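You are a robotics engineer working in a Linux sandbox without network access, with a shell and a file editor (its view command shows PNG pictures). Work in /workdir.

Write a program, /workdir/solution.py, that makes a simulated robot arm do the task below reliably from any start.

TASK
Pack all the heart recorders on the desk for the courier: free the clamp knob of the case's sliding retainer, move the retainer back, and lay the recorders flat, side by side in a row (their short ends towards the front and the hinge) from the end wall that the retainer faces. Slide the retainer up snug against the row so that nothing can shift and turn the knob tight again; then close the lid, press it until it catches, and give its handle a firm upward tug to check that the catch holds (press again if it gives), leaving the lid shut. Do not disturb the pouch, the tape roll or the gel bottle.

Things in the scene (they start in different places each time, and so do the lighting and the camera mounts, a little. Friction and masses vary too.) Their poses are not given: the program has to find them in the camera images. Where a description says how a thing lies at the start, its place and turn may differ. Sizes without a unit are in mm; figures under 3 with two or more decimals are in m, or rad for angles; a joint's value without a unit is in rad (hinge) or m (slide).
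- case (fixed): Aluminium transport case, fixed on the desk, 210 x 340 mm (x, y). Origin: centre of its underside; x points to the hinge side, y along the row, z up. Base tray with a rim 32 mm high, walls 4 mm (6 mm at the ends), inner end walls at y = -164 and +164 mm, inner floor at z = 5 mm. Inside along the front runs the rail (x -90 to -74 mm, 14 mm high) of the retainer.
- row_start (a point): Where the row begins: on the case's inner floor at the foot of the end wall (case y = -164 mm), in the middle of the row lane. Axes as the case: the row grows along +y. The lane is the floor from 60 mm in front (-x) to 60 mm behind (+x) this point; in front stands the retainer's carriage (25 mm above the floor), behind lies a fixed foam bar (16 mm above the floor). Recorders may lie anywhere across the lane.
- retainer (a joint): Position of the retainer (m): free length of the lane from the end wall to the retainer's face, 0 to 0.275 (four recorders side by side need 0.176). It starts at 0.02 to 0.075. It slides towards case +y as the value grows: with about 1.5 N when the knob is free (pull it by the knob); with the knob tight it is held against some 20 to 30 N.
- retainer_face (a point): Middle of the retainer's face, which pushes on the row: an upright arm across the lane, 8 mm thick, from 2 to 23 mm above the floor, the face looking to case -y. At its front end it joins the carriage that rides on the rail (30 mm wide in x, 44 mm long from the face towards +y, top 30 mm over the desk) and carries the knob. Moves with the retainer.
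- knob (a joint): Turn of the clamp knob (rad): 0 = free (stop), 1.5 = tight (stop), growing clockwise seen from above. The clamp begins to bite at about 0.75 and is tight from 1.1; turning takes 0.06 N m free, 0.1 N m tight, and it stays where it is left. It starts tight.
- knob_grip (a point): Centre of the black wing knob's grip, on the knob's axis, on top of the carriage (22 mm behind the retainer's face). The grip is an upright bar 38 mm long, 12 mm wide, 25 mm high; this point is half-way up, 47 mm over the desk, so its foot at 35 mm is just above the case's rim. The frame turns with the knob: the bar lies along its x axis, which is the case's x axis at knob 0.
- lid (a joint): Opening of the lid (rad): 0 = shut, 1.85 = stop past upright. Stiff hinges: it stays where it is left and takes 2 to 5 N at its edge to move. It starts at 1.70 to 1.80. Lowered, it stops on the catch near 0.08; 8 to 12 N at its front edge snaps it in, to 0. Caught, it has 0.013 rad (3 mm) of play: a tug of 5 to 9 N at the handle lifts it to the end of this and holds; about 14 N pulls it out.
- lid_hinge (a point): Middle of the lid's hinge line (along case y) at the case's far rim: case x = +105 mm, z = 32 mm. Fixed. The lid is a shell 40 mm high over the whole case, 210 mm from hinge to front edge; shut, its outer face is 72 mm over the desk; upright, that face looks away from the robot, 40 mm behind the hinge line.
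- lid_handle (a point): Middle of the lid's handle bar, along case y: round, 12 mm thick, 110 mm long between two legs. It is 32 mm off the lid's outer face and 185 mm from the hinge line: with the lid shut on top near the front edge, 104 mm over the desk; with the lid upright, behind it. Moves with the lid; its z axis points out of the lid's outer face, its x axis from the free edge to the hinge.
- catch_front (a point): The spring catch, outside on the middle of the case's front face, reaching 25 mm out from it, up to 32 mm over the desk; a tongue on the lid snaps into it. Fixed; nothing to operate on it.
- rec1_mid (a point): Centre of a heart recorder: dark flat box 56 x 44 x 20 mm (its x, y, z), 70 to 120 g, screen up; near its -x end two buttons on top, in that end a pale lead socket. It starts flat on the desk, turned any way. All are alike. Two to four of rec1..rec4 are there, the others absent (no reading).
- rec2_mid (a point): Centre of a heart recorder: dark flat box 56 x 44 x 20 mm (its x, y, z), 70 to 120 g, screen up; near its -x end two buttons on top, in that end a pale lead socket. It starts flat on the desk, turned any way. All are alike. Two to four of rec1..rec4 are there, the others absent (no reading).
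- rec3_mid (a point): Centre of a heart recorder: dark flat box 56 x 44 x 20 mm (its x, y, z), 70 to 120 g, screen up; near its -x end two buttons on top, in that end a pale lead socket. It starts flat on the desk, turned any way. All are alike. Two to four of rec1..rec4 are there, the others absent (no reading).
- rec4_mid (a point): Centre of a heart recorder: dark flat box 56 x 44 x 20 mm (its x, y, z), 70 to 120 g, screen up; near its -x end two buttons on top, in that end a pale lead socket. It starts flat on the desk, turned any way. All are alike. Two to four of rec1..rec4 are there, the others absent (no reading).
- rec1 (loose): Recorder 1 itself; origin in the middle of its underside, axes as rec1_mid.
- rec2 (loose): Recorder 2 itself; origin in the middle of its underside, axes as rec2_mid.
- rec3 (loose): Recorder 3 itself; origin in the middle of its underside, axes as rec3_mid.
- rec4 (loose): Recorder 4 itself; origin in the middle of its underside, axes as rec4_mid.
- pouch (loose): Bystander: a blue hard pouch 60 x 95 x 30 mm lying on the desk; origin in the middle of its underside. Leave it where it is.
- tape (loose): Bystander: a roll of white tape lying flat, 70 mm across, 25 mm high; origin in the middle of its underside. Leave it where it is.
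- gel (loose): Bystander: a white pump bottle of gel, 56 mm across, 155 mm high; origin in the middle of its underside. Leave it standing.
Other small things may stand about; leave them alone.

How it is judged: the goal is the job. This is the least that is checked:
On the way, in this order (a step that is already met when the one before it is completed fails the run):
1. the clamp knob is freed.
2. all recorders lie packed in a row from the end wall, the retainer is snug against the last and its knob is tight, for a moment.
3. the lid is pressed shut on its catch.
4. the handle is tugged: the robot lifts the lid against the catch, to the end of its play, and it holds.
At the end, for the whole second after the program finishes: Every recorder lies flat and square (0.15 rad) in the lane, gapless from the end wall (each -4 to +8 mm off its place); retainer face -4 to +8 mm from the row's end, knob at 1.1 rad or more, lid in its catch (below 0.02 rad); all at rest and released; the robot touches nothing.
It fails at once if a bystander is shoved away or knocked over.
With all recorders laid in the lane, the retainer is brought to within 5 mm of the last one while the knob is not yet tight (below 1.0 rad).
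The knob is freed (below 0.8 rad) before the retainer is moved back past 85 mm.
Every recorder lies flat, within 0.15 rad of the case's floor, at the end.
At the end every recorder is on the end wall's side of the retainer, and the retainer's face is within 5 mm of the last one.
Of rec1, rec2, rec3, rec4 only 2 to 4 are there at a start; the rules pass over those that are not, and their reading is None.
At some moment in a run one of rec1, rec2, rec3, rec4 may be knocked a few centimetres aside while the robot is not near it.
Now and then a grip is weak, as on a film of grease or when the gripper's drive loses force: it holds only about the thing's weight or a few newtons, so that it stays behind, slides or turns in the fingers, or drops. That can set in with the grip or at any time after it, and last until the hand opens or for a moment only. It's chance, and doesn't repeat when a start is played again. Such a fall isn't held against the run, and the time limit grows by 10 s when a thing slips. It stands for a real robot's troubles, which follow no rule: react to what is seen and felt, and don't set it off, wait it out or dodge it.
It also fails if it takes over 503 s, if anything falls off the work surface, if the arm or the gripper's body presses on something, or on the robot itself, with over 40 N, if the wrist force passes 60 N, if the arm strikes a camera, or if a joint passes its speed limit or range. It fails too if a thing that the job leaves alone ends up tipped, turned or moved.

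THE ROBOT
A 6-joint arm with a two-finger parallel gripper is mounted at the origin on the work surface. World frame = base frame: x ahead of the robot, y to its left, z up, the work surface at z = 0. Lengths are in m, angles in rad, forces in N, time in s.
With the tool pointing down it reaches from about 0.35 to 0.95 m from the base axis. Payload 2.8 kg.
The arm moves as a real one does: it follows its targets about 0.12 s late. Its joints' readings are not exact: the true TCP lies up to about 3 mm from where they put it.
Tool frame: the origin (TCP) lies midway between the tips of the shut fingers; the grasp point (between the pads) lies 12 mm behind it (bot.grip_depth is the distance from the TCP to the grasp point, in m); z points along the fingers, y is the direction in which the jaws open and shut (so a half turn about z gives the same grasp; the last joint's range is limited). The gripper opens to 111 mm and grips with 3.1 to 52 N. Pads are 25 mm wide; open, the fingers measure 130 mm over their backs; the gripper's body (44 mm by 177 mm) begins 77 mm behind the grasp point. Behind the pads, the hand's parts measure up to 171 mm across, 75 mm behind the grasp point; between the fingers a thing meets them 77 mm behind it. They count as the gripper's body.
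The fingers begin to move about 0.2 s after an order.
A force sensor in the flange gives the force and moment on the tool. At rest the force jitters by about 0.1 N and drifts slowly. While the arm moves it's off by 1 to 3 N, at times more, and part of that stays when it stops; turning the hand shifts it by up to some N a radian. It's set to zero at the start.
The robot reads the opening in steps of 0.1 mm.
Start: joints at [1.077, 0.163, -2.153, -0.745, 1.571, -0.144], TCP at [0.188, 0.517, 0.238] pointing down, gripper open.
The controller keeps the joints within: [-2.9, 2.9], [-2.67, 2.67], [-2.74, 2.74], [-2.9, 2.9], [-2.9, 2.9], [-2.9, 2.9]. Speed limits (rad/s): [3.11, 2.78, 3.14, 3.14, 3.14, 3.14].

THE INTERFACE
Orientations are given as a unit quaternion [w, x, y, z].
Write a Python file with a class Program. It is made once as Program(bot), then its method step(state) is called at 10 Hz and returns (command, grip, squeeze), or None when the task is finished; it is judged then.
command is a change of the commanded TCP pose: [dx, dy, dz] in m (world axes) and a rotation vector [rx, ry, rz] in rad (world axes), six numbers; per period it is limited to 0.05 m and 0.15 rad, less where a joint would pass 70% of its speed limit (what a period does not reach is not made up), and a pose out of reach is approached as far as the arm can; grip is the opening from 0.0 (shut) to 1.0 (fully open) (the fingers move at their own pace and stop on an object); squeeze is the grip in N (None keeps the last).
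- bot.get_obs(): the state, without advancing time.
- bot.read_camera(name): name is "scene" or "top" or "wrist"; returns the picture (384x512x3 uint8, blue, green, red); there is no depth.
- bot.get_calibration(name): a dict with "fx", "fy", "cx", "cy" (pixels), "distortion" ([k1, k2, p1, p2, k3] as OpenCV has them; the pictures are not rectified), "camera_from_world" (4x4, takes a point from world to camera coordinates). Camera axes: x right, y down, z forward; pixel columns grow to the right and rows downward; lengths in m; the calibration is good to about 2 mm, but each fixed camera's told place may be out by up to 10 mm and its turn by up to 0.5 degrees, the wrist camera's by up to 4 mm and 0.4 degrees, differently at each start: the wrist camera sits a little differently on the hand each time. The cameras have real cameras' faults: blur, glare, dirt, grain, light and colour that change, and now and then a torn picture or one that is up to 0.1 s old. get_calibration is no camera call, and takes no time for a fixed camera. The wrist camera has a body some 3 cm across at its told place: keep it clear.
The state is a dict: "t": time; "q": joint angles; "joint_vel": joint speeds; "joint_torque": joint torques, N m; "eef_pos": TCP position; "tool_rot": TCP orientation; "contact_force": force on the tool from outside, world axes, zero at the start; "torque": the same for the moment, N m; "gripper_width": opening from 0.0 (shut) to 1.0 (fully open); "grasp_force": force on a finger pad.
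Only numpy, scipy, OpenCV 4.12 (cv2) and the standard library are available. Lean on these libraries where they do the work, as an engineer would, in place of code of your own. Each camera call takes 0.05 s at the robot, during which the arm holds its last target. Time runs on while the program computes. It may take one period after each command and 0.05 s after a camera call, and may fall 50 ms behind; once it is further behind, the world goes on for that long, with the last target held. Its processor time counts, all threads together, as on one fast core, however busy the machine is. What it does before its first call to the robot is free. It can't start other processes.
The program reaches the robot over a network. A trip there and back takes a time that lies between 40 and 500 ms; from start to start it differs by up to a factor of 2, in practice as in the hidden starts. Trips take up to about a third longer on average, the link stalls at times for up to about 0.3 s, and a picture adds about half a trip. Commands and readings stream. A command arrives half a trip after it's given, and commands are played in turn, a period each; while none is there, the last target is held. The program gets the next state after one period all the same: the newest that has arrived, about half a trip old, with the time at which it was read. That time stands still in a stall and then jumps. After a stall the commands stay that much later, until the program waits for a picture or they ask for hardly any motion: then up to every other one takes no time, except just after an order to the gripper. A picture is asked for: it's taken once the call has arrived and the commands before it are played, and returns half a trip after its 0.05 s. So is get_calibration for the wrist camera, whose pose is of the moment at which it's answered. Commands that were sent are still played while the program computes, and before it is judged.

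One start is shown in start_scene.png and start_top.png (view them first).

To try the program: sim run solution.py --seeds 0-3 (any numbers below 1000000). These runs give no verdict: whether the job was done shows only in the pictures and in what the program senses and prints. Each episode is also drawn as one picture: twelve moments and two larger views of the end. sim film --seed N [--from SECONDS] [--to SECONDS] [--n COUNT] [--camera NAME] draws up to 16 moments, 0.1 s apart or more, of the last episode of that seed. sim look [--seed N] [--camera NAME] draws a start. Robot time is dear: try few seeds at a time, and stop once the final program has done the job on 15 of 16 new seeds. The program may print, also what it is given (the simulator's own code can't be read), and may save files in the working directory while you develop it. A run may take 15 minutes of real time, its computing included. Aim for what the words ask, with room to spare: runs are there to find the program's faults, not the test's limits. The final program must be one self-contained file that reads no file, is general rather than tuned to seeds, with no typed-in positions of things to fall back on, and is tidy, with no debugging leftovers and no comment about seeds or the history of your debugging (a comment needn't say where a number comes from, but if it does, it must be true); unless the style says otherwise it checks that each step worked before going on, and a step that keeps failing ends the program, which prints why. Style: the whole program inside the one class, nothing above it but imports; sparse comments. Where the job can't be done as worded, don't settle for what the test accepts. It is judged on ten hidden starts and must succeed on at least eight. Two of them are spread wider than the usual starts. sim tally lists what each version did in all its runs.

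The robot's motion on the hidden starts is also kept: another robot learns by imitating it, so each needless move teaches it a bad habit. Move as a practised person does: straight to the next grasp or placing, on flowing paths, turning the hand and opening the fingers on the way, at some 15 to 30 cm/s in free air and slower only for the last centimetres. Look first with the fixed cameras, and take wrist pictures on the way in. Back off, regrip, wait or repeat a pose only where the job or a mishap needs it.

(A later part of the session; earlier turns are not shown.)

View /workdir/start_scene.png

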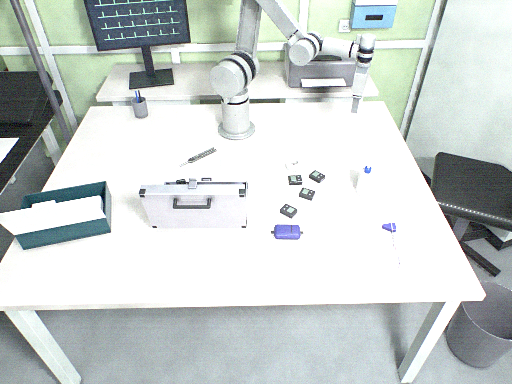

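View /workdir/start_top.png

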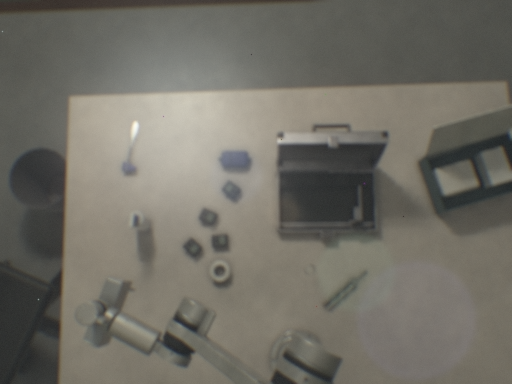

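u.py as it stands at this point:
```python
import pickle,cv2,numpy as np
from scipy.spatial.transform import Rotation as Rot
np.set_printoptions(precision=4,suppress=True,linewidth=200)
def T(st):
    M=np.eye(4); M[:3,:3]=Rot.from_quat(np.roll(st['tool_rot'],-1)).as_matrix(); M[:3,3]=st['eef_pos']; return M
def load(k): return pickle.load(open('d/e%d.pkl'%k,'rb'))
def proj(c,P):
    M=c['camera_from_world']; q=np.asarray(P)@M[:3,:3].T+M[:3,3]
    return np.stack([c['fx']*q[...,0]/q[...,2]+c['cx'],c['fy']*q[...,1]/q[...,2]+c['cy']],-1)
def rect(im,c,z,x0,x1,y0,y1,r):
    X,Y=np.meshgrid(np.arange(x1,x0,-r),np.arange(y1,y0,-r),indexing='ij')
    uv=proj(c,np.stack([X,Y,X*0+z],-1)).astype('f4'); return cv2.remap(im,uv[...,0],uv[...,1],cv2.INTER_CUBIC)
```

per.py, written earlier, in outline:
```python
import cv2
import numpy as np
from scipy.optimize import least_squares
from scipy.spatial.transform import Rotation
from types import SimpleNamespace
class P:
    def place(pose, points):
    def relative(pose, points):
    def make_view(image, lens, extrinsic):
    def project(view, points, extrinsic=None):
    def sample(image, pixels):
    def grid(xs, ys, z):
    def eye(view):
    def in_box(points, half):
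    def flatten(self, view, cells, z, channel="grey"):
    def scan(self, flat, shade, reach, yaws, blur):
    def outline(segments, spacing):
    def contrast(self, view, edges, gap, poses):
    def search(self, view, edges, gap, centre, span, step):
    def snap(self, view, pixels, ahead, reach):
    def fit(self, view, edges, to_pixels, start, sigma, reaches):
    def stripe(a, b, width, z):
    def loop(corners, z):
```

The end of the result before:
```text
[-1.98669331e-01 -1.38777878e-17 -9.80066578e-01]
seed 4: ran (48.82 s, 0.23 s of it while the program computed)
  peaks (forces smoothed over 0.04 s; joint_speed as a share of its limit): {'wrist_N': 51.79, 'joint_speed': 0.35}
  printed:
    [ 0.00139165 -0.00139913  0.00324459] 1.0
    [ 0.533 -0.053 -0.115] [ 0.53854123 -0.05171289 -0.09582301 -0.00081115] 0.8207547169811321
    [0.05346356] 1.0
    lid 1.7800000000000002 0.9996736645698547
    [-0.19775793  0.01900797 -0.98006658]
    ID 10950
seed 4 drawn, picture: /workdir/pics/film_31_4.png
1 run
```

```bash
cd /workdir; python3 -c "
from u import *
from per import P
np.set_printoptions(precision=2)
log,pics,case=pickle.load(open('d/x_10950.pkl','rb'))
on=False
for st,c,tag in log[46:]:
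    print('%.2f %-7s'%(st['t'],tag),P.relative(case,c[:3])*1e3,P.relative(case,st['eef_pos'])*1e3,P.relative([0,0,case[2]],st['contact_force']),'%.2f w%.1f g%.1f'%(st['torque'][2],st['gripper_width']*111,st['grasp_force']))
cv2.imwrite('d/a.png',np.vstack([np.hstack([p[0] for p in pics[i:i+2]]) for i in (0,2)]))
" > d/o.txt; sed -n '18,150p' d/o.txt
```

```bash
cd /workdir; sed -n '200,$p' d/o.txt
```

View /workdir/pics/film_31_4.png

View /workdir/d/a.png

```text
8.59 close   [-82.   -88.54  40.  ] [-82.05 -88.06  40.19] [ 5.38  6.93 -0.31] -0.10 w36.0 g0.0
8.73 close   [-82.   -88.54  40.  ] [-82.02 -88.07  40.2 ] [ 5.52  6.76 -0.14] -0.10 w36.0 g0.0
8.84 close   [-82.   -88.54  40.  ] [-82.02 -88.08  40.2 ] [ 5.46  6.71 -0.18] -0.10 w36.0 g0.0
8.89 close   [-82.   -88.54  40.  ] [-82.03 -88.07  40.2 ] [ 5.12  6.71 -0.03] -0.10 w36.0 g0.0
8.98 close   [-82.   -88.54  40.  ] [-82.02 -88.07  40.21] [ 5.31  6.66 -0.24] -0.10 w36.0 g0.0
9.10 close   [-82.   -88.54  40.  ] [-82.02 -88.08  40.2 ] [5.55 6.91 0.04] -0.10 w36.0 g0.0
9.18 close   [-82.   -88.54  40.  ] [-82.03 -88.07  40.2 ] [ 5.42  6.79 -0.1 ] -0.10 w31.0 g0.0
9.28 close   [-82.   -88.54  40.  ] [-82.03 -88.07  40.2 ] [ 5.57  6.87 -0.32] -0.11 w19.7 g0.0
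9.42 close   [-82.   -88.54  40.  ] [-82.09 -88.08  40.18] [-0.19  7.52  3.3 ] -0.03 w12.0 g15.0
9.50 close   [-82.   -88.54  40.  ] [-82.09 -88.08  40.18] [-0.05  7.29  3.53] -0.03 w12.0 g15.0
9.63 close   [-82.   -88.54  40.  ] [-82.11 -88.08  40.17] [-0.1   7.61  3.53] -0.03 w12.0 g15.0
9.74 close   [-82.   -88.54  40.  ] [-82.1  -88.08  40.17] [-0.07  7.22  3.58] -0.03 w12.0 g15.0
9.83 dx0.001 [-81.   -88.54  40.  ] [-82.09 -88.08  40.18] [-0.06  7.37  3.47] -0.04 w12.0 g15.0
9.93 dx0.001 [-81.   -88.54  40.  ] [-82.1  -88.08  40.18] [-0.03  7.48  3.63] -0.03 w12.0 g15.0
10.04 dx0.001 [-81.   -88.54  40.  ] [-82.1  -88.08  40.17] [-0.16  7.39  3.6 ] -0.04 w12.0 g15.0
10.12 dx0.001 [-81.   -88.54  40.  ] [-82.1  -88.09  40.17] [-0.1   7.33  3.62] -0.03 w12.0 g15.0
10.22 dx0.001 [-81.   -88.54  40.  ] [-82.09 -88.08  40.18] [-0.06  7.29  3.56] -0.03 w12.0 g15.0
10.32 dx0.001 [-81.   -88.54  40.  ] [-82.07 -88.09  40.18] [-2.08  8.13  3.44] -0.04 w12.0 g15.0
10.43 dx0.001 [-81.   -88.54  40.  ] [-82.01 -88.1   40.18] [-5.1   9.12  3.63] -0.04 w12.0 g15.0
10.54 dx0.001 [-81.   -88.54  40.  ] [-82.02 -88.1   40.18] [-5.19  8.98  3.99] -0.05 w12.0 g15.0
10.63 dx0.001 [-81.   -88.54  40.  ] [-82.02 -88.11  40.18] [-5.33  8.98  3.65] -0.05 w12.0 g15.0
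10.72 dx0.001 [-81.   -88.54  40.  ] [-82.02 -88.11  40.18] [-5.41  8.88  3.88] -0.05 w12.0 g15.0
10.82 dx0     [-82.   -88.54  40.  ] [-82.02 -88.11  40.18] [-5.22  8.94  3.86] -0.04 w12.0 g15.0
10.93 dx0     [-82.   -88.54  40.  ] [-82.02 -88.1   40.17] [-5.22  9.03  3.66] -0.04 w12.0 g15.0
11.01 dx0     [-82.   -88.54  40.  ] [-82.02 -88.11  40.18] [-5.4   9.1   3.82] -0.05 w12.0 g15.0
11.11 dx0     [-82.   -88.54  40.  ] [-82.02 -88.11  40.17] [-5.28  8.91  3.67] -0.05 w12.0 g15.0
11.24 dx0     [-82.   -88.54  40.  ] [-82.02 -88.11  40.17] [-5.49  9.08  3.71] -0.05 w12.0 g15.0
11.32 dx0     [-82.   -88.54  40.  ] [-82.02 -88.1   40.18] [-5.25  8.95  3.81] -0.04 w12.0 g15.0
11.43 dx0     [-82.   -88.54  40.  ] [-82.02 -88.11  40.18] [-5.25  8.99  3.93] -0.05 w12.0 g15.0
11.54 dx0     [-82.   -88.54  40.  ] [-82.02 -88.11  40.17] [-5.49  9.1   3.74] -0.05 w12.0 g15.0
11.64 dx0     [-82.   -88.54  40.  ] [-82.02 -88.11  40.18] [-5.25  9.03  3.74] -0.05 w12.0 g15.0
11.74 dx0     [-82.   -88.54  40.  ] [-82.02 -88.11  40.18] [-5.41  9.14  3.94] -0.05 w12.0 g15.0
11.84 dx-0.001 [-83.   -88.54  40.  ] [-82.02 -88.11  40.18] [-5.17  9.1   3.92] -0.04 w12.0 g15.0
11.91 dx-0.001 [-83.   -88.54  40.  ] [-82.03 -88.11  40.17] [-5.33  9.13  3.79] -0.04 w12.0 g15.0
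12.01 dx-0.001 [-83.   -88.54  40.  ] [-82.02 -88.11  40.18] [-5.16  9.1   3.81] -0.05 w12.0 g15.0
12.04 dx-0.001 [-83.   -88.54  40.  ] [-82.02 -88.11  40.18] [-5.23  9.03  3.62] -0.04 w12.0 g15.0
12.14 dx-0.001 [-83.   -88.54  40.  ] [-82.02 -88.11  40.17] [-5.19  8.89  3.82] -0.04 w12.0 g15.0
12.27 dx-0.001 [-83.   -88.54  40.  ] [-82.01 -88.1   40.18] [-5.19  9.09  3.75] -0.05 w12.0 g15.0
12.43 dx-0.001 [-83.   -88.54  40.  ] [-82.03 -88.11  40.17] [-5.26  9.29  3.68] -0.04 w12.0 g15.0
12.53 dx-0.001 [-83.   -88.54  40.  ] [-82.03 -88.11  40.17] [-5.11  9.09  3.92] -0.05 w12.0 g15.0
12.59 dx-0.001 [-83.   -88.54  40.  ] [-82.03 -88.11  40.17] [-5.15  9.07  4.  ] -0.05 w12.0 g15.0
12.73 dx-0.001 [-83.   -88.54  40.  ] [-82.02 -88.11  40.18] [-5.1   9.06  3.79] -0.05 w12.0 g15.0
12.82 dx0     [-82.   -88.54  40.  ] [-82.02 -88.11  40.17] [-5.24  9.12  3.85] -0.05 w12.0 g15.0
12.91 dx0     [-82.   -88.54  40.  ] [-82.02 -88.11  40.18] [-5.28  9.05  3.84] -0.05 w12.0 g15.0
13.03 dx0     [-82.   -88.54  40.  ] [-82.02 -88.11  40.18] [-5.26  9.05  3.97] -0.05 w12.0 g15.0
13.11 dx0     [-82.   -88.54  40.  ] [-82.03 -88.11  40.17] [-5.24  9.    3.74] -0.06 w12.0 g15.0
13.21 dx0     [-82.   -88.54  40.  ] [-82.02 -88.1   40.18] [-5.1   9.19  3.9 ] -0.05 w12.0 g15.0
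13.33 dx0     [-82.   -88.54  40.  ] [-82.03 -88.11  40.17] [-5.42  9.15  3.76] -0.05 w12.0 g15.0
13.43 dx0     [-82.   -88.54  40.  ] [-82.02 -88.1   40.17] [-5.26  9.4   3.72] -0.05 w12.0 g15.0
13.54 dx0     [-82.   -88.54  40.  ] [-82.02 -88.1   40.17] [-5.16  9.24  3.83] -0.05 w12.0 g15.0
13.61 dx0     [-82.   -88.54  40.  ] [-82.02 -88.11  40.18] [-5.22  9.06  3.88] -0.04 w12.0 g15.0
13.71 dx0     [-82.   -88.54  40.  ] [-82.02 -88.11  40.18] [-5.17  9.33  4.02] -0.05 w12.0 g15.0
13.82 turn    [-82.   -88.54  40.  ] [-82.02 -88.1   40.17] [-5.31  9.17  3.76] -0.05 w12.0 g15.0
13.89 turn    [-82.   -88.54  40.  ] [-82.02 -88.11  40.18] [-5.06  9.21  4.01] -0.05 w12.0 g15.0
13.99 turn    [-82.   -88.54  40.  ] [-82.02 -88.11  40.18] [-5.17  9.34  3.88] -0.04 w12.0 g15.0
14.10 turn    [-82.   -88.54  40.  ] [-82.01 -88.12  40.18] [-5.35  9.13  3.91] -0.05 w12.0 g15.0
14.14 turn    [-82.   -88.54  40.  ] [-82.02 -88.11  40.17] [-5.14  9.25  4.  ] -0.05 w12.0 g15.0
14.24 turn    [-82.   -88.54  40.  ] [-82.02 -88.11  40.18] [-5.25  9.09  3.86] -0.05 w12.0 g15.0
14.44 turn    [-82.   -88.54  40.  ] [-82.07 -88.12  40.16] [-7.97  9.1   5.91] -0.19 w12.0 g15.0
14.54 turn    [-82.   -88.54  40.  ] [-82.14 -88.14  40.13] [-13.14   8.49   7.94] -0.19 w12.0 g15.0
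14.64 turn    [-82.   -88.54  40.  ] [-82.21 -88.19  40.1 ] [-17.79   8.33   9.55] -0.20 w12.0 g15.0
14.73 turn    [-82.   -88.54  40.  ] [-82.29 -88.27  40.08] [-21.85   8.31  10.99] -0.21 w12.0 g15.0
14.84 turn    [-82.   -88.54  40.  ] [-82.41 -88.45  40.06] [-23.93   7.08  10.79] -0.22 w12.0 g15.0
14.93 turn    [-82.   -88.54  40.  ] [-82.49 -88.62  40.04] [-24.94   6.16  10.47] -0.22 w12.0 g15.0
15.03 turn    [-82.   -88.54  40.  ] [-82.57 -88.79  40.03] [-26.37   4.19   8.49] -0.21 w12.0 g15.0
15.12 turn    [-82.   -88.54  40.  ] [-82.57 -88.78  40.01] [-26.14   6.9    7.02] -0.21 w12.0 g15.0
15.24 turn    [-82.   -88.54  40.  ] [-82.56 -88.77  40.02] [-25.16   4.97   4.49] -0.19 w12.0 g15.0
15.34 turn    [-82.   -88.54  40.  ] [-82.56 -88.76  40.01] [-24.34   5.09   4.63] -0.18 w12.0 g15.0
15.44 turn    [-82.   -88.54  40.  ] [-82.54 -88.75  40.02] [-24.13   6.4    4.24] -0.17 w12.0 g15.0
15.53 turn    [-82.   -88.54  40.  ] [-82.54 -88.75  40.01] [-23.97   4.64   3.01] -0.16 w12.0 g15.0
15.61 turn    [-82.   -88.54  40.  ] [-82.53 -88.75  40.02] [-23.89   5.61   3.08] -0.16 w12.0 g15.0
15.72 turn    [-82.   -88.54  40.  ] [-82.53 -88.75  40.02] [-23.63   4.81   2.84] -0.15 w12.0 g15.0
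15.82 turn    [-82.   -88.54  40.  ] [-82.52 -88.75  40.02] [-24.02   5.11   2.9 ] -0.14 w12.0 g15.0
15.89 turn    [-82.   -88.54  40.  ] [-82.53 -88.75  40.02] [-23.73   4.85   3.03] -0.15 w12.0 g15.0
15.96 turn    [-82.   -88.54  40.  ] [-82.52 -88.75  40.02] [-23.78   5.14   3.01] -0.15 w12.0 g15.0
16.05 slide   [-82.   -87.26  40.  ] [-82.53 -88.75  40.02] [-23.96   5.03   2.94] -0.15 w12.0 g15.0
16.24 slide   [-82.   -83.68  40.  ] [-82.53 -88.75  40.01] [-24.05   5.15   3.01] -0.15 w12.0 g15.0
16.34 slide   [-82.   -78.14  40.  ] [-82.53 -88.74  40.02] [-24.06   4.96   2.9 ] -0.15 w12.0 g15.0
16.43 slide   [-82. -71.  40.] [-82.53 -88.75  40.02] [-23.96   4.98   2.97] -0.14 w12.0 g15.0
16.53 slide   [-82.   -62.61  40.  ] [-82.53 -88.75  40.02] [-23.99   4.98   2.95] -0.15 w12.0 g15.0
16.63 slide   [-82.   -53.34  40.  ] [-82.47 -88.55  40.03] [-22.3    4.47   1.68] -0.14 w12.0 g15.0
16.73 slide   [-82.   -43.53  40.  ] [-82.11 -86.7   40.03] [-22.2    4.97   0.96] -0.12 w12.0 g15.0
16.82 slide   [-82.   -33.54  40.  ] [-81.47 -83.16  40.02] [-22.98   4.15   0.97] -0.11 w12.0 g15.0
16.88 slide   [-82.   -23.74  40.  ] [-81.36 -79.91  39.93] [-23.08   4.39   7.23] -0.09 w12.0 g15.0
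16.98 slide   [-82.   -14.46  40.  ] [-81.35 -72.97  39.98] [-22.37   3.96   4.3 ] -0.10 w12.0 g15.0
17.04 slide   [-82.    -6.08  40.  ] [-81.36 -68.28  39.99] [-21.08   5.11   2.92] -0.10 w12.0 g15.0
17.21 slide   [-82.     1.06  40.  ] [-81.36 -53.08  40.02] [-19.45   3.84  -0.78] -0.10 w12.0 g15.0
17.31 slide   [-82.    6.6  40. ] [-81.35 -43.2   40.04] [-19.68   4.69  -2.71] -0.14 w12.0 g15.0
17.42 slide   [-82.    10.19  40.  ] [-81.35 -32.37  40.06] [-18.01   3.44  -5.09] -0.12 w12.0 g15.0
17.52 slide   [-82.    11.46  40.  ] [-81.33 -22.6   40.07] [-17.77   5.14  -6.66] -0.13 w12.0 g15.0
17.62 slide   [-82.    11.46  40.  ] [-81.32 -12.74  40.09] [-17.46   4.19  -7.77] -0.14 w12.0 g15.0
17.73 slide   [-82.    11.46  40.  ] [-81.32  -4.03  40.09] [-16.43   4.11  -7.66] -0.12 w12.0 g15.0
17.84 slide   [-82.    11.46  40.  ] [-81.31   3.06  40.09] [-17.02   4.22  -7.27] -0.13 w12.0 g15.0
17.93 slide   [-82.    11.46  40.  ] [-81.34   7.13  40.1 ] [-14.78   4.94  -9.2 ] -0.13 w12.0 g15.0
18.02 slide   [-82.    11.46  40.  ] [-81.34   9.93  40.13] [-12.18   4.64  -9.74] -0.11 w12.0 g15.0
18.12 slide   [-82.    11.46  40.  ] [-81.37  11.11  40.12] [-10.72   4.47  -9.87] -0.11 w12.0 g15.0
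18.21 slide   [-82.    11.46  40.  ] [-81.37  11.17  40.13] [-11.05   4.03  -9.85] -0.09 w12.0 g15.0
18.31 slide   [-82.    11.46  40.  ] [-81.36  11.17  40.13] [-10.84   4.16 -10.07] -0.09 w12.0 g15.0
18.44 open    [-82.    11.46  40.  ] [-81.36  11.18  40.13] [-10.8    3.86 -10.02] -0.08 w12.0 g15.0
18.53 open    [-82.    11.46  40.  ] [-81.37  11.17  40.12] [-10.66   3.94  -9.88] -0.08 w12.0 g15.0
18.62 open    [-82.    11.46  40.  ] [-81.35  11.17  40.13] [-10.81   3.93 -10.09] -0.08 w12.0 g15.0
18.74 open    [-82.    11.46  40.  ] [-81.36  11.17  40.13] [-10.78   4.18 -10.19] -0.08 w12.0 g15.0
18.84 open    [-82.    11.46  40.  ] [-81.37  11.18  40.12] [-11.01   4.06  -9.95] -0.08 w12.0 g15.0
18.94 open    [-82.    11.46  42.58] [-81.36  11.17  40.13] [-10.97   3.9   -9.91] -0.08 w12.0 g15.0
19.01 open    [-82.    11.46  49.38] [-80.42  11.25  40.85] [4.19 5.12 1.74] -0.05 w12.8 g0.0
19.14 open    [-82.    11.46  58.98] [-79.2   11.38  42.03] [ 0.58  5.79 -0.48] -0.06 w26.2 g0.0
19.23 open    [-82.    11.46  70.  ] [-79.19  11.38  42.04] [ 0.88  6.17 -0.38] -0.06 w32.8 g0.0
19.31 open    [-82.    11.46  81.02] [-79.19  11.38  42.04] [ 0.71  5.93 -0.57] -0.06 w33.7 g0.0
19.37 open    [-82.    11.46  90.63] [-79.19  11.38  42.04] [ 0.95  5.95 -0.45] -0.06 w34.0 g0.0
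19.45 open    [-82.    11.46  97.42] [-79.54  11.43  42.26] [ 0.66  6.02 -0.36] -0.06 w34.0 g0.0
19.64 open    [-82.    11.46 100.  ] [-81.97  11.97  52.65] [ 1.32  6.43 -0.65] -0.06 w34.0 g0.0
19.74 open    [-82.    11.46 100.  ] [-80.93  11.82  64.39] [-0.04  5.57 -1.04] -0.06 w34.0 g0.0
19.82 open    [-82.    11.46 100.  ] [-80.71  11.79  73.24] [ 0.57  6.52 -0.12] -0.07 w34.0 g0.0
20.49 open    [-81.77  11.38 101.52] [-82.2   12.   100.89] [1.22 6.7  0.1 ] -0.07 w34.0 g0.0
20.60 open    [-81.1   11.14 105.88] [-81.95  11.97 100.99] [1.29 6.44 0.03] -0.06 w34.0 g0.0
20.70 open    [-80.06  10.77 112.76] [-81.8   11.94 101.05] [ 1.23  6.59 -0.17] -0.06 w34.0 g0.0
20.80 open    [-78.67  10.27 121.84] [-81.73  11.93 101.07] [1.11 6.19 0.17] -0.07 w34.0 g0.0
20.89 open    [-77.     9.67 132.81] [-82.06  11.98 100.61] [0.91 6.32 0.04] -0.06 w34.0 g0.0
20.97 open    [-75.09   8.99 145.36] [-82.87  12.1   99.87] [ 0.68  6.05 -0.18] -0.06 w34.0 g0.0
21.07 open    [-72.98   8.23 159.17] [-82.84  12.1  102.81] [0.18 5.94 0.09] -0.06 w34.0 g0.0
21.18 open    [-70.74   7.43 173.92] [-80.9   11.82 110.77] [1.46 6.76 0.4 ] -0.06 w34.0 g0.0
21.27 open    [-68.39   6.59 189.3 ] [-79.96  11.67 118.22] [ 0.49  6.99 -0.57] -0.07 w34.0 g0.0
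21.40 open    [-66.     5.73 205.  ] [-77.87  11.36 131.43] [ 1.88  6.57 -0.61] -0.07 w34.0 g0.0
21.49 open    [-63.61   4.87 220.7 ] [-75.85  11.06 143.31] [ 0.79  7.94 -0.29] -0.07 w34.0 g0.0
21.59 open    [-61.26   4.04 236.08] [-73.57  10.72 157.34] [1.59 7.02 0.38] -0.08 w34.0 g0.0
21.69 open    [-59.02   3.23 250.83] [-71.2   10.37 172.23] [2.72 6.31 0.03] -0.08 w34.0 g0.0
21.81 open    [-56.91   2.48 264.64] [-68.33   9.94 190.36] [2.23 7.15 0.2 ] -0.09 w34.0 g0.0
21.90 open    [-55.     1.79 277.19] [-66.08   9.61 204.85] [ 3.42  7.43 -0.36] -0.09 w34.0 g0.0
21.98 open    [-53.33   1.19 288.16] [-64.04   9.31 218.01] [4.06 8.06 1.02] -0.10 w34.0 g0.0
22.08 open    [-51.94   0.7  297.24] [-61.6    8.95 233.28] [3.72 7.01 0.76] -0.08 w34.0 g0.0
22.21 open    [-50.9    0.32 304.12] [-59.07   8.23 250.64] [ 6.04  7.5  -1.59] -0.11 w34.0 g0.0
22.31 open    [-50.23   0.08 308.48] [-56.91   7.33 264.33] [ 5.75  7.64 -1.33] -0.11 w34.0 g0.0
22.41 open    [-50.   0. 310.] [-54.86   6.66 275.81] [5.48 7.33 0.5 ] -0.10 w34.0 g0.0
```

```text
28.08 hclose  [211.47   0.   186.25] [211.73   1.57 186.86] [ 6.57  5.82 -0.38] -0.13 w29.0 g0.0
28.18 hclose  [211.47   0.   186.25] [211.73   1.56 186.86] [ 6.72  6.09 -0.46] -0.13 w29.0 g0.0
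28.27 hclose  [211.47   0.   186.25] [211.72   1.56 186.85] [ 6.7   6.   -0.07] -0.14 w28.8 g0.0
28.32 hclose  [211.47   0.   186.25] [211.73   1.57 186.86] [ 6.71  5.86 -0.39] -0.14 w26.4 g0.0
28.48 hclose  [211.47   0.   186.25] [211.67   1.55 186.79] [8.1  7.24 0.44] -0.22 w11.5 g15.0
28.56 hclose  [211.47   0.   186.25] [211.67   1.46 186.79] [ 8.14 11.89  1.57] -0.39 w11.5 g15.0
28.68 hclose  [211.47   0.   186.25] [211.67   1.45 186.78] [ 8.2  11.79  1.56] -0.39 w11.5 g15.0
28.77 hclose  [211.47   0.   186.25] [211.68   1.46 186.8 ] [ 8.16 11.68  1.43] -0.39 w11.5 g15.0
28.88 hclose  [211.47   0.   186.25] [211.67   1.45 186.78] [ 8.32 11.82  1.59] -0.39 w11.5 g15.0
28.98 arc     [211.47   0.   186.25] [211.68   1.47 186.79] [ 7.96 11.61  1.41] -0.39 w11.5 g15.0
29.07 arc     [210.93  -0.   186.61] [211.67   1.46 186.78] [ 8.16 11.77  1.35] -0.39 w11.5 g15.0
29.17 arc     [209.33   0.   187.63] [211.67   1.46 186.78] [ 8.03 11.79  1.34] -0.39 w11.5 g15.0
29.24 arc     [206.73   0.   189.27] [211.67   1.45 186.79] [ 8.24 11.68  1.49] -0.39 w11.5 g15.0
29.38 arc     [203.16   0.   191.42] [211.67   1.47 186.79] [ 8.02 11.72  1.64] -0.39 w11.5 g15.0
29.48 arc     [198.65  -0.   194.  ] [211.68   1.45 186.81] [ 8.2  11.86  1.49] -0.38 w11.5 g15.0
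29.58 arc     [193.21   0.   196.91] [211.68   1.47 186.74] [ 8.13 11.69  5.02] -0.39 w11.5 g15.0
29.68 arc     [186.86   0.   200.04] [211.88   1.45 186.48] [13.49 11.49 12.33] -0.37 w11.5 g15.0
29.77 arc     [179.63   0.   203.25] [211.19   1.46 186.86] [18.77 10.1  12.72] -0.31 w11.5 g15.0
29.88 arc     [171.56   0.   206.45] [208.08   1.38 188.82] [19.53 12.05 13.26] -0.44 w11.5 g15.0
29.97 arc     [162.68   0.   209.49] [204.6    1.35 190.87] [18.28 12.66 11.24] -0.46 w11.5 g15.0
30.05 arc     [153.05  -0.   212.27] [200.51   1.35 193.13] [17.79 13.33 11.96] -0.48 w11.5 g15.0
30.12 arc     [142.74   0.   214.67] [196.8    1.35 195.05] [16.45 12.96 12.11] -0.47 w11.5 g15.0
30.22 arc     [131.81   0.   216.58] [190.5    1.35 198.11] [17.09 14.78 12.01] -0.50 w11.5 g15.0
30.36 arc     [120.36   0.   217.91] [180.03   1.38 202.6 ] [15.22 14.97 11.47] -0.48 w11.5 g15.0
30.38 arc     [108.48  -0.   218.57] [178.     1.37 203.39] [15.5  14.42 11.2 ] -0.48 w11.5 g15.0
30.48 arc     [ 96.28  -0.   218.49] [169.37   1.39 206.44] [14.59 15.   11.96] -0.49 w11.5 g15.0
30.67 arc     [ 83.88   0.   217.64] [151.5    1.42 211.35] [13.4  15.41 11.44] -0.49 w11.5 g15.0
30.75 arc     [ 71.38   0.   215.97] [142.61   1.44 213.13] [12.   14.4  12.13] -0.48 w11.5 g15.0
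30.78 arc     [ 58.93   0.   213.48] [138.91   1.45 213.74] [11.19 14.28 11.84] -0.47 w11.5 g15.0
30.94 arc     [ 46.62   0.   210.18] [120.58   1.48 215.75] [10.89 14.42 10.21] -0.46 w11.5 g15.0
31.08 arc     [ 34.59   0.   206.1 ] [103.22   1.51 216.05] [10.06 15.44  8.29] -0.46 w11.5 g15.0
31.18 arc     [ 22.93   0.   201.29] [ 91.66   1.52 215.41] [ 8.46 15.35  8.39] -0.45 w11.5 g15.0
31.27 arc     [ 11.75   0.   195.81] [ 78.87   1.53 213.9 ] [ 8.18 15.01  5.96] -0.44 w11.5 g15.0
31.35 arc     [  1.15   0.   189.76] [ 69.24   1.57 212.21] [ 8.37 15.52  4.61] -0.43 w11.5 g15.0
31.44 arc     [ -8.82  -0.   183.24] [ 57.55   1.37 209.58] [ 7.62 14.19  2.92] -0.34 w11.5 g15.0
31.58 arc     [-18.09   0.   176.35] [ 39.91   0.93 204.34] [ 8.53 11.95  0.48] -0.29 w11.5 g15.0
31.68 arc     [-26.61   0.   169.22] [ 27.92   0.67 199.84] [ 8.35 12.33  0.99] -0.24 w11.5 g15.0
31.78 arc     [-34.36  -0.   161.97] [ 16.48   0.55 194.78] [ 8.37 11.34 -0.48] -0.22 w11.5 g15.0
31.80 arc     [-41.32   0.   154.73] [ 14.63   0.54 193.88] [ 8.15 11.59 -1.17] -0.22 w11.5 g15.0
31.90 arc     [-47.5   -0.   147.63] [  3.81   0.45 188.13] [ 9.08 10.71 -0.93] -0.19 w11.5 g15.0
32.08 arc     [-52.92  -0.   140.81] [-13.57   0.36 176.9 ] [ 8.32 10.11 -0.75] -0.17 w11.5 g15.0
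32.17 arc     [-57.58   0.   134.39] [-22.54   0.39 170.27] [ 17.99  10.05 -12.19] -0.17 w11.5 g15.0
32.24 arc     [-61.53   0.   128.5 ] [-28.     0.36 166.53] [ 30.12   8.14 -26.98] -0.14 w11.7 g15.0
32.32 arc     [-64.8    0.   123.24] [-33.     0.17 163.08] [ 31.81   9.06 -26.  ] -0.14 w11.7 g15.0
32.41 arc     [-67.43  -0.   118.73] [-38.78   0.11 157.6 ] [ 32.02   9.2  -23.99] -0.13 w11.7 g15.0
32.57 arc     [-69.44  -0.   115.08] [-48.29   0.09 146.67] [ 20.91   9.87 -10.9 ] -0.14 w11.5 g15.0
32.67 arc     [-70.87  -0.   112.37] [-53.44   0.09 140.1 ] [17.09 10.29 -6.55] -0.13 w11.5 g15.0
32.73 arc     [-71.73  -0.   110.69] [-56.51   0.09 135.91] [15.49 10.58 -4.13] -0.13 w11.5 g15.0
32.83 arc     [-72.02  -0.   110.11] [-60.6    0.08 129.94] [12.14 10.38 -2.55] -0.11 w11.5 g15.0
32.98 arc     [-72.02  -0.   110.11] [-65.25   0.08 122.57] [10.59 10.33 -1.5 ] -0.12 w11.5 g15.0
33.08 arc     [-72.02  -0.   110.11] [-67.73   0.09 118.3 ] [ 9.13 10.2  -0.45] -0.11 w11.5 g15.0
33.16 arc     [-72.02  -0.   110.11] [-69.32   0.09 115.44] [10.25 10.95 -0.52] -0.11 w11.5 g15.0
33.25 arc     [-72.02  -0.   110.11] [-70.59   0.1  113.08] [ 9.8  10.25  0.06] -0.11 w11.5 g15.0
33.35 arc     [-72.02  -0.   110.11] [-71.41   0.11 111.51] [ 9.51 10.8   0.12] -0.12 w11.5 g15.0
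33.40 arc     [-72.02  -0.   110.11] [-71.59   0.1  111.16] [ 9.42 10.42 -0.65] -0.11 w11.5 g15.0
33.54 arc     [-72.02  -0.   110.11] [-71.65   0.12 111.06] [ 9.71  9.9  -0.54] -0.12 w11.5 g15.0
33.67 arc     [-72.02  -0.   110.11] [-71.64   0.14 111.06] [10.09  9.42 -0.97] -0.10 w11.5 g15.0
33.78 press   [-72.2   -0.   109.76] [-71.64   0.14 111.06] [10.25  8.89 -0.55] -0.10 w11.5 g15.0
33.84 press   [-72.38   0.   109.4 ] [-71.65   0.14 111.05] [10.36  8.83 -0.83] -0.10 w11.5 g15.0
33.84 press   [-72.55   0.   109.05] [-71.65   0.14 111.05] [10.36  8.83 -0.83] -0.10 w11.5 g15.0
34.06 press   [-72.73  -0.   108.69] [-71.66   0.16 111.05] [10.75  8.36 -0.7 ] -0.11 w11.5 g15.0
34.16 press   [-72.9   -0.   108.34] [-71.67   0.17 111.03] [10.94  8.16 -1.03] -0.10 w11.5 g15.0
34.26 press   [-73.08   0.   107.98] [-71.67   0.18 111.04] [11.02  8.1  -1.05] -0.12 w11.4 g30.0
34.32 press   [-73.25   0.   107.62] [-71.69   0.17 111.02] [11.3   8.04 -0.48] -0.11 w11.4 g30.0
34.48 press   [-73.42  -0.   107.27] [-72.09   0.19 110.2 ] [ 9.68  7.17 -0.63] -0.10 w11.4 g30.0
34.58 press   [-73.59   0.   106.91] [-72.33   0.19 109.72] [10.04  6.62 -0.01] -0.10 w11.4 g30.0
34.67 press   [-73.76  -0.   106.55] [-72.44   0.2  109.48] [10.18  6.4  -0.16] -0.09 w11.4 g30.0
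34.77 press   [-73.93   0.   106.2 ] [-72.54   0.2  109.26] [ 9.99  6.23 -0.31] -0.11 w11.4 g30.0
34.88 press   [-74.1    0.   105.84] [-72.73   0.2  108.89] [10.4   5.91 -0.33] -0.11 w11.4 g30.0
34.98 press   [-74.27  -0.   105.48] [-72.88   0.21 108.55] [10.58  5.3  -0.4 ] -0.11 w11.4 g30.0
35.07 press   [-74.44  -0.   105.12] [-72.94   0.2  108.35] [8.2  5.93 4.07] -0.10 w11.4 g30.0
35.12 press   [-74.61  -0.   104.76] [-72.95   0.2  108.29] [7.17 6.11 6.76] -0.10 w11.4 g30.0
35.28 press   [-74.77  -0.   104.4 ] [-72.93   0.18 108.14] [ 4.95  5.4  11.77] -0.13 w11.4 g30.0
35.37 press   [-74.94   0.   104.04] [-72.93   0.18 108.04] [ 1.58  5.65 16.42] -0.12 w11.4 g30.0
35.47 press   [-75.1   -0.   103.68] [-72.96   0.18 107.9 ] [ 0.87  5.43 16.85] -0.13 w11.4 g30.0
35.57 press   [-75.27  -0.   103.32] [-73.07   0.18 107.64] [ 0.05  5.33 18.2 ] -0.12 w11.4 g30.0
35.59 press   [-75.43   0.   102.96] [-73.1    0.19 107.57] [-0.49  4.96 20.02] -0.13 w11.4 g30.0
35.68 press   [-75.59  -0.   102.6 ] [-73.21   0.19 107.28] [ 0.15  4.89 19.98] -0.13 w11.4 g30.0
35.88 press   [-75.76   0.   102.24] [-73.48   0.21 106.65] [-0.78  3.59 19.89] -0.14 w11.4 g30.0
35.98 press   [-75.92  -0.   101.88] [-73.65   0.21 106.3 ] [-0.47  2.97 18.79] -0.15 w11.4 g30.0
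36.07 press   [-76.08   0.   101.52] [-73.78   0.23 105.99] [-0.54  3.13 20.28] -0.14 w11.4 g30.0
36.12 press   [-76.24  -0.   101.16] [-73.92   0.19 105.73] [ 0.73  6.51 18.5 ] -0.14 w11.4 g30.0
36.23 press   [-76.4    0.   100.79] [-74.12   0.17 105.3 ] [ 1.15  7.09 19.22] -0.13 w11.4 g30.0
36.35 press   [-76.56  -0.   100.43] [-74.35   0.16 104.79] [ 2.66  6.9  15.96] -0.14 w11.4 g30.0
36.48 press   [-76.71  -0.   100.07] [-74.58   0.16 104.26] [ 3.14  6.58 15.34] -0.14 w11.4 g30.0
36.58 press   [-76.87   0.    99.7 ] [-74.79   0.16 103.84] [ 3.81  6.76 13.77] -0.14 w11.4 g30.0
36.68 press   [-77.03   0.    99.34] [-74.99   0.15 103.43] [ 4.42  6.64 13.15] -0.14 w11.4 g30.0
36.77 press   [-77.18   0.    98.98] [-75.14   0.16 103.09] [ 4.94  6.5  11.82] -0.14 w11.4 g30.0
36.83 press   [-77.34   0.    98.61] [-75.26   0.17 102.82] [ 4.7   5.5  12.86] -0.14 w11.4 g30.0
36.90 press   [-77.49  -0.    98.25] [-75.38   0.17 102.54] [ 5.37  6.24 10.7 ] -0.13 w11.4 g30.0
36.98 press   [-77.65   0.    97.88] [-75.55   0.17 102.19] [ 6.02  6.27 10.42] -0.13 w11.4 g30.0
37.18 press   [-77.8    0.    97.52] [-75.93   0.19 101.34] [7.29 5.64 7.75] -0.13 w11.4 g30.0
37.27 press   [-77.95  -0.    97.15] [-76.08   0.17 100.99] [7.27 6.08 7.86] -0.15 w11.4 g30.0
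37.27 press   [-78.1    0.    96.79] [-76.08   0.17 100.99] [7.27 6.08 7.86] -0.15 w11.4 g30.0
37.48 press   [-78.25  -0.    96.42] [-76.49   0.18 100.09] [9.33 6.29 4.4 ] -0.14 w11.4 g30.0
37.56 press   [-78.4   -0.    96.05] [-76.64   0.19  99.76] [8.98 5.44 5.04] -0.14 w11.4 g30.0
37.62 press   [-78.55   0.    95.69] [-76.76   0.18  99.47] [9.68 5.87 4.93] -0.14 w11.4 g30.0
37.76 press   [-78.7    0.    95.32] [-77.1    0.19  98.78] [11.98  5.27  1.62] -0.13 w11.4 g30.0
37.87 press   [-78.85  -0.    94.95] [-77.38   0.21  98.2 ] [12.92  4.27 -0.71] -0.14 w11.4 g30.0
37.98 press   [-78.99  -0.    94.58] [-77.6    0.2   97.71] [13.54  4.03 -1.99] -0.13 w11.4 g30.0
38.08 press   [-79.14   0.    94.21] [-77.83   0.21  97.26] [14.46  4.04 -2.98] -0.13 w11.4 g30.0
38.18 press   [-79.28   0.    93.85] [-78.01   0.2   96.82] [14.44  3.79 -3.09] -0.13 w11.4 g30.0
38.28 press   [-79.43  -0.    93.48] [-78.19   0.21  96.41] [14.47  3.05 -3.14] -0.13 w11.4 g30.0
38.38 press   [-79.57  -0.    93.11] [-78.38   0.22  96.01] [14.99  3.36 -3.89] -0.13 w11.4 g30.0
38.48 press   [-79.72  -0.    92.74] [-78.53   0.22  95.65] [14.93  3.69 -3.37] -0.13 w11.4 g30.0
38.57 press   [-79.86   0.    92.37] [-78.63   0.2   95.39] [13.19  3.93 -0.76] -0.14 w11.4 g30.0
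38.66 press   [-80.   0.  92.] [-78.72   0.2   95.13] [13.22  4.21 -0.73] -0.15 w11.4 g30.0
38.77 press   [-80.14  -0.    91.63] [-78.88   0.21  94.72] [12.69  4.72 -1.08] -0.15 w11.4 g30.0
38.83 press   [-80.28  -0.    91.26] [-78.96   0.21  94.52] [12.43  4.23 -1.12] -0.14 w11.4 g30.0
38.98 press   [-80.42   0.    90.89] [-79.16   0.21  94.  ] [12.3   4.26 -1.53] -0.13 w11.4 g30.0
39.08 press   [-80.56   0.    90.52] [-79.3    0.21  93.64] [12.85  4.55 -0.51] -0.14 w11.4 g30.0
39.12 press   [-80.7    0.    90.15] [-79.36   0.21  93.45] [12.9   5.04 -0.41] -0.14 w11.4 g30.0
39.23 press   [-80.83  -0.    89.77] [-79.5   0.2  93.1] [12.62  4.87  0.18] -0.14 w11.4 g30.0
39.38 press   [-80.97  -0.    89.4 ] [-79.49   0.19  92.9 ] [ 7.08  5.36 10.07] -0.14 w11.4 g30.0
39.48 press   [-81.11   0.    89.03] [-79.45   0.18  92.84] [ 4.54  6.14 14.72] -0.15 w11.4 g30.0
39.52 press   [-81.24   0.    88.66] [-79.44   0.17  92.82] [ 3.34  6.38 16.2 ] -0.15 w11.4 g30.0
39.60 press   [-81.38   0.    88.29] [-79.43   0.17  92.72] [ 2.64  6.49 18.64] -0.14 w11.4 g30.0
39.73 press   [-81.51  -0.    87.91] [-79.37   0.16  92.64] [-1.91  7.53 26.68] -0.14 w11.4 g30.0
39.88 press   [-81.51  -0.    87.91] [-79.32   0.14  92.49] [-5.77  7.81 33.81] -0.14 w11.4 g30.0
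39.98 press   [-81.51  -0.    87.91] [-79.29   0.14  92.42] [-9.11  8.17 39.85] -0.15 w11.4 g30.0
40.06 press   [-81.51  -0.    87.91] [-79.25   0.13  92.35] [-10.74   8.16  43.04] -0.15 w11.4 g30.0
40.16 press   [-81.51  -0.    87.91] [-79.23   0.13  92.27] [-13.53   8.64  48.81] -0.15 w11.4 g30.0
40.19 press   [-81.51  -0.    87.91] [-79.23   0.13  92.23] [-11.29   7.92  43.85] -0.17 w11.4 g30.0
40.35 press   [-81.51  -0.    87.91] [-79.24   0.11  91.73] [-8.21  6.37 42.81] -0.15 w11.4 g30.0
40.44 tug     [-81.44   0.    88.1 ] [-79.24   0.1   91.46] [-9.15  6.17 45.71] -0.15 w11.4 g30.0
40.54 tug     [-81.38   0.    88.29] [-79.25   0.11  91.27] [-7.57  5.59 41.88] -0.16 w11.4 g30.0
40.65 tug     [-81.31  -0.    88.47] [-79.25   0.1   91.27] [-7.38  5.53 42.79] -0.15 w11.4 g30.0
40.70 tug     [-81.24   0.    88.66] [-79.24   0.1   91.27] [-7.46  5.71 42.78] -0.14 w11.4 g30.0
40.80 tug     [-81.17  -0.    88.84] [-79.25   0.1   91.26] [-7.42  5.69 42.78] -0.16 w11.4 g30.0
40.96 tug     [-81.11   0.    89.03] [-79.24   0.1   91.27] [-7.21  5.58 42.8 ] -0.14 w11.4 g30.0
41.05 tug     [-81.04  -0.    89.22] [-79.25   0.1   91.26] [-7.29  5.72 42.84] -0.14 w11.4 g30.0
41.17 tug     [-80.97  -0.    89.4 ] [-79.25   0.1   91.26] [-7.47  5.69 42.51] -0.15 w11.4 g30.0
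41.26 tug     [-80.9    0.    89.59] [-79.24   0.11  91.27] [-7.39  5.55 42.64] -0.14 w11.4 g30.0
41.38 tug     [-80.83  -0.    89.77] [-79.25   0.11  91.26] [-7.54  5.58 42.72] -0.15 w11.4 g30.0
41.48 tug     [-80.77  -0.    89.96] [-79.25   0.1   91.26] [-7.4   5.54 42.63] -0.15 w11.4 g30.0
41.55 tug     [-80.7    0.    90.15] [-79.26   0.1   91.26] [-7.38  5.75 42.65] -0.15 w11.4 g30.0
41.67 tug     [-80.63   0.    90.33] [-79.25   0.1   91.26] [-7.44  5.5  42.76] -0.15 w11.4 g30.0
41.76 tug     [-80.56   0.    90.52] [-79.24   0.1   91.27] [-7.62  5.5  42.75] -0.15 w11.4 g30.0
41.86 tug     [-80.49  -0.    90.7 ] [-79.27   0.1   91.22] [-5.68  5.27 46.14] -0.16 w11.4 g30.0
41.98 tug     [-80.42   0.    90.89] [-79.28   0.11  91.22] [-5.52  5.41 46.12] -0.15 w11.4 g30.0
42.07 tug     [-80.35   0.    91.07] [-79.35   0.13  91.28] [ 2.87  4.43 39.61] -0.15 w11.4 g30.0
42.18 tug     [-80.28  -0.    91.26] [-79.45   0.14  91.39] [12.77  3.17 30.21] -0.14 w11.4 g30.0
42.27 tug     [-80.21   0.    91.44] [-79.5    0.15  91.43] [17.87  2.43 26.97] -0.14 w11.4 g30.0
42.38 tug     [-80.14  -0.    91.63] [-79.55   0.16  91.49] [22.79  1.79 21.71] -0.15 w11.4 g30.0
42.43 tug     [-80.07  -0.    91.81] [-79.53   0.17  91.47] [19.41  2.42 23.67] -0.14 w11.4 g30.0
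42.56 tug     [-80.   0.  92.] [-79.56   0.16  91.51] [22.08  2.2  19.64] -0.14 w11.4 g30.0
42.66 tug     [-79.93  -0.    92.18] [-79.57   0.17  91.54] [23.1   1.69 17.52] -0.14 w11.4 g30.0
42.78 tug     [-79.86   0.    92.37] [-79.59   0.18  91.58] [25.19  1.66 14.14] -0.14 w11.4 g30.0
42.87 tug     [-79.79   0.    92.55] [-79.61   0.18  91.61] [26.58  1.52 12.27] -0.14 w11.4 g30.0
42.97 tug     [-79.72  -0.    92.74] [-79.64   0.19  91.63] [27.72  1.73  9.53] -0.15 w11.4 g30.0
43.08 tug     [-79.64   0.    92.92] [-79.66   0.19  91.67] [29.38  1.49  6.86] -0.14 w11.4 g30.0
43.18 tug     [-79.57  -0.    93.11] [-79.67   0.2   91.69] [30.59  1.13  4.46] -0.14 w11.4 g30.0
43.27 tug     [-79.5    0.    93.29] [-79.68   0.19  91.73] [31.55  1.    1.9 ] -0.14 w11.4 g30.0
43.36 tug     [-79.43  -0.    93.48] [-79.7    0.2   91.75] [32.56  1.06 -0.33] -0.14 w11.4 g30.0
43.48 tug     [-79.36  -0.    93.66] [-79.72   0.2   91.78] [34.17  1.01 -3.11] -0.15 w11.4 g30.0
43.58 tug     [-79.28   0.    93.85] [-79.74   0.2   91.82] [35.88  0.71 -5.25] -0.15 w11.4 g30.0
43.68 tug     [-79.21  -0.    94.03] [-79.76   0.22  91.85] [36.94  0.9  -7.89] -0.15 w11.4 g30.0
43.76 tug     [-79.14   0.    94.21] [-79.76   0.23  91.88] [37.76 -0.34 -9.72] -0.15 w11.4 g30.0
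43.87 tug     [-79.07   0.    94.4 ] [-79.78   0.24  91.91] [ 39.28  -0.65 -12.45] -0.15 w11.4 g30.0
43.98 tug     [-78.99  -0.    94.58] [-79.8    0.24  91.94] [ 41.02  -0.56 -15.24] -0.16 w11.4 g30.0
44.08 tug     [-78.92  -0.    94.77] [-79.82   0.24  91.98] [ 41.9   -0.15 -17.14] -0.17 w11.4 g30.0
44.18 tug     [-78.92  -0.    94.77] [-79.78   0.25  92.1 ] [ 41.98  -0.3  -17.23] -0.17 w11.4 g30.0
44.28 tug     [-78.92  -0.    94.77] [-79.73   0.24  92.25] [ 41.86   0.12 -17.61] -0.17 w11.4 g30.0
44.38 tug     [-78.92  -0.    94.77] [-79.66   0.24  92.43] [ 41.55   0.72 -17.49] -0.16 w11.4 g30.0
44.48 tug     [-78.92  -0.    94.77] [-79.6    0.24  92.59] [ 41.79   0.84 -17.82] -0.16 w11.4 g30.0
44.52 tug     [-78.92  -0.    94.77] [-79.58   0.23  92.67] [ 41.82   0.92 -17.69] -0.16 w11.4 g30.0
44.66 tug     [-78.92  -0.    94.77] [-79.49   0.25  92.88] [ 41.65   0.21 -17.16] -0.17 w11.4 g30.0
44.75 rel     [-78.92  -0.    94.77] [-79.46   0.25  92.93] [ 41.53   0.31 -17.19] -0.17 w11.4 g30.0
44.78 rel     [-78.92  -0.    94.77] [-79.47   0.25  92.92] [ 41.85   0.32 -17.28] -0.16 w11.4 g30.0
44.88 rel     [-78.92  -0.    94.77] [-79.47   0.25  92.91] [ 41.63   0.32 -17.38] -0.16 w11.4 g30.0
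45.02 rel     [-78.92  -0.    94.77] [-79.47   0.25  92.92] [ 41.4    0.12 -17.36] -0.17 w11.4 g30.0
45.11 rel     [-78.92  -0.    94.77] [-79.48   0.25  92.91] [ 41.59  -0.01 -17.13] -0.17 w11.4 g30.0
45.28 rel     [-78.92  -0.    94.77] [-79.56   0.24  92.88] [31.32  0.88 -9.3 ] -0.15 w11.8 g12.5
45.38 rel     [-78.92  -0.    94.77] [-81.13   0.58  91.51] [6.59 6.19 0.64] -0.11 w20.7 g0.0
45.47 rel     [-78.92  -0.    94.77] [-81.35   0.62  91.57] [6.31 6.47 0.67] -0.11 w30.7 g0.0
45.57 rel     [-78.92  -0.    94.77] [-81.17   0.59  92.64] [ 6.04  6.37 -0.13] -0.10 w38.7 g0.0
45.67 rel     [-78.92  -0.    94.77] [-80.85   0.53  93.76] [6.15 6.53 0.42] -0.10 w39.9 g0.0
45.77 rel     [-78.92  -0.    97.34] [-80.77   0.53  94.25] [6.23 6.69 0.11] -0.10 w40.0 g0.0
45.83 rel     [-78.92  -0.   104.14] [-80.79   0.52  94.3 ] [6.16 6.61 0.32] -0.11 w40.0 g0.0
45.98 rel     [-78.92  -0.   113.75] [-79.87   0.36  94.76] [ 5.63  6.6  -0.26] -0.10 w40.0 g0.0
46.08 rel     [-78.92  -0.   124.77] [-79.32   0.27  95.05] [ 5.2   6.47 -0.52] -0.09 w40.0 g0.0
46.17 rel     [-78.92  -0.   135.78] [-79.18   0.24  95.17] [ 5.41  6.34 -1.12] -0.10 w40.0 g0.0
46.28 rel     [-78.92  -0.   145.39] [-79.65   0.32  96.25] [ 5.63  6.33 -0.66] -0.10 w40.0 g0.0
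46.38 rel     [-78.92  -0.   152.19] [-79.92   0.37 101.21] [ 5.79  6.08 -0.71] -0.10 w40.0 g0.0
46.48 rel     [-78.92  -0.   154.77] [-79.48   0.29 109.81] [ 5.9   6.45 -0.54] -0.10 w40.0 g0.0
46.58 rel     [-78.92  -0.   154.77] [-78.98   0.21 121.19] [5.93 6.71 0.65] -0.10 w40.0 g0.0
46.68 rel     [-78.92  -0.   154.77] [-78.55   0.14 133.94] [5.82 6.84 0.15] -0.10 w40.0 g0.0
```

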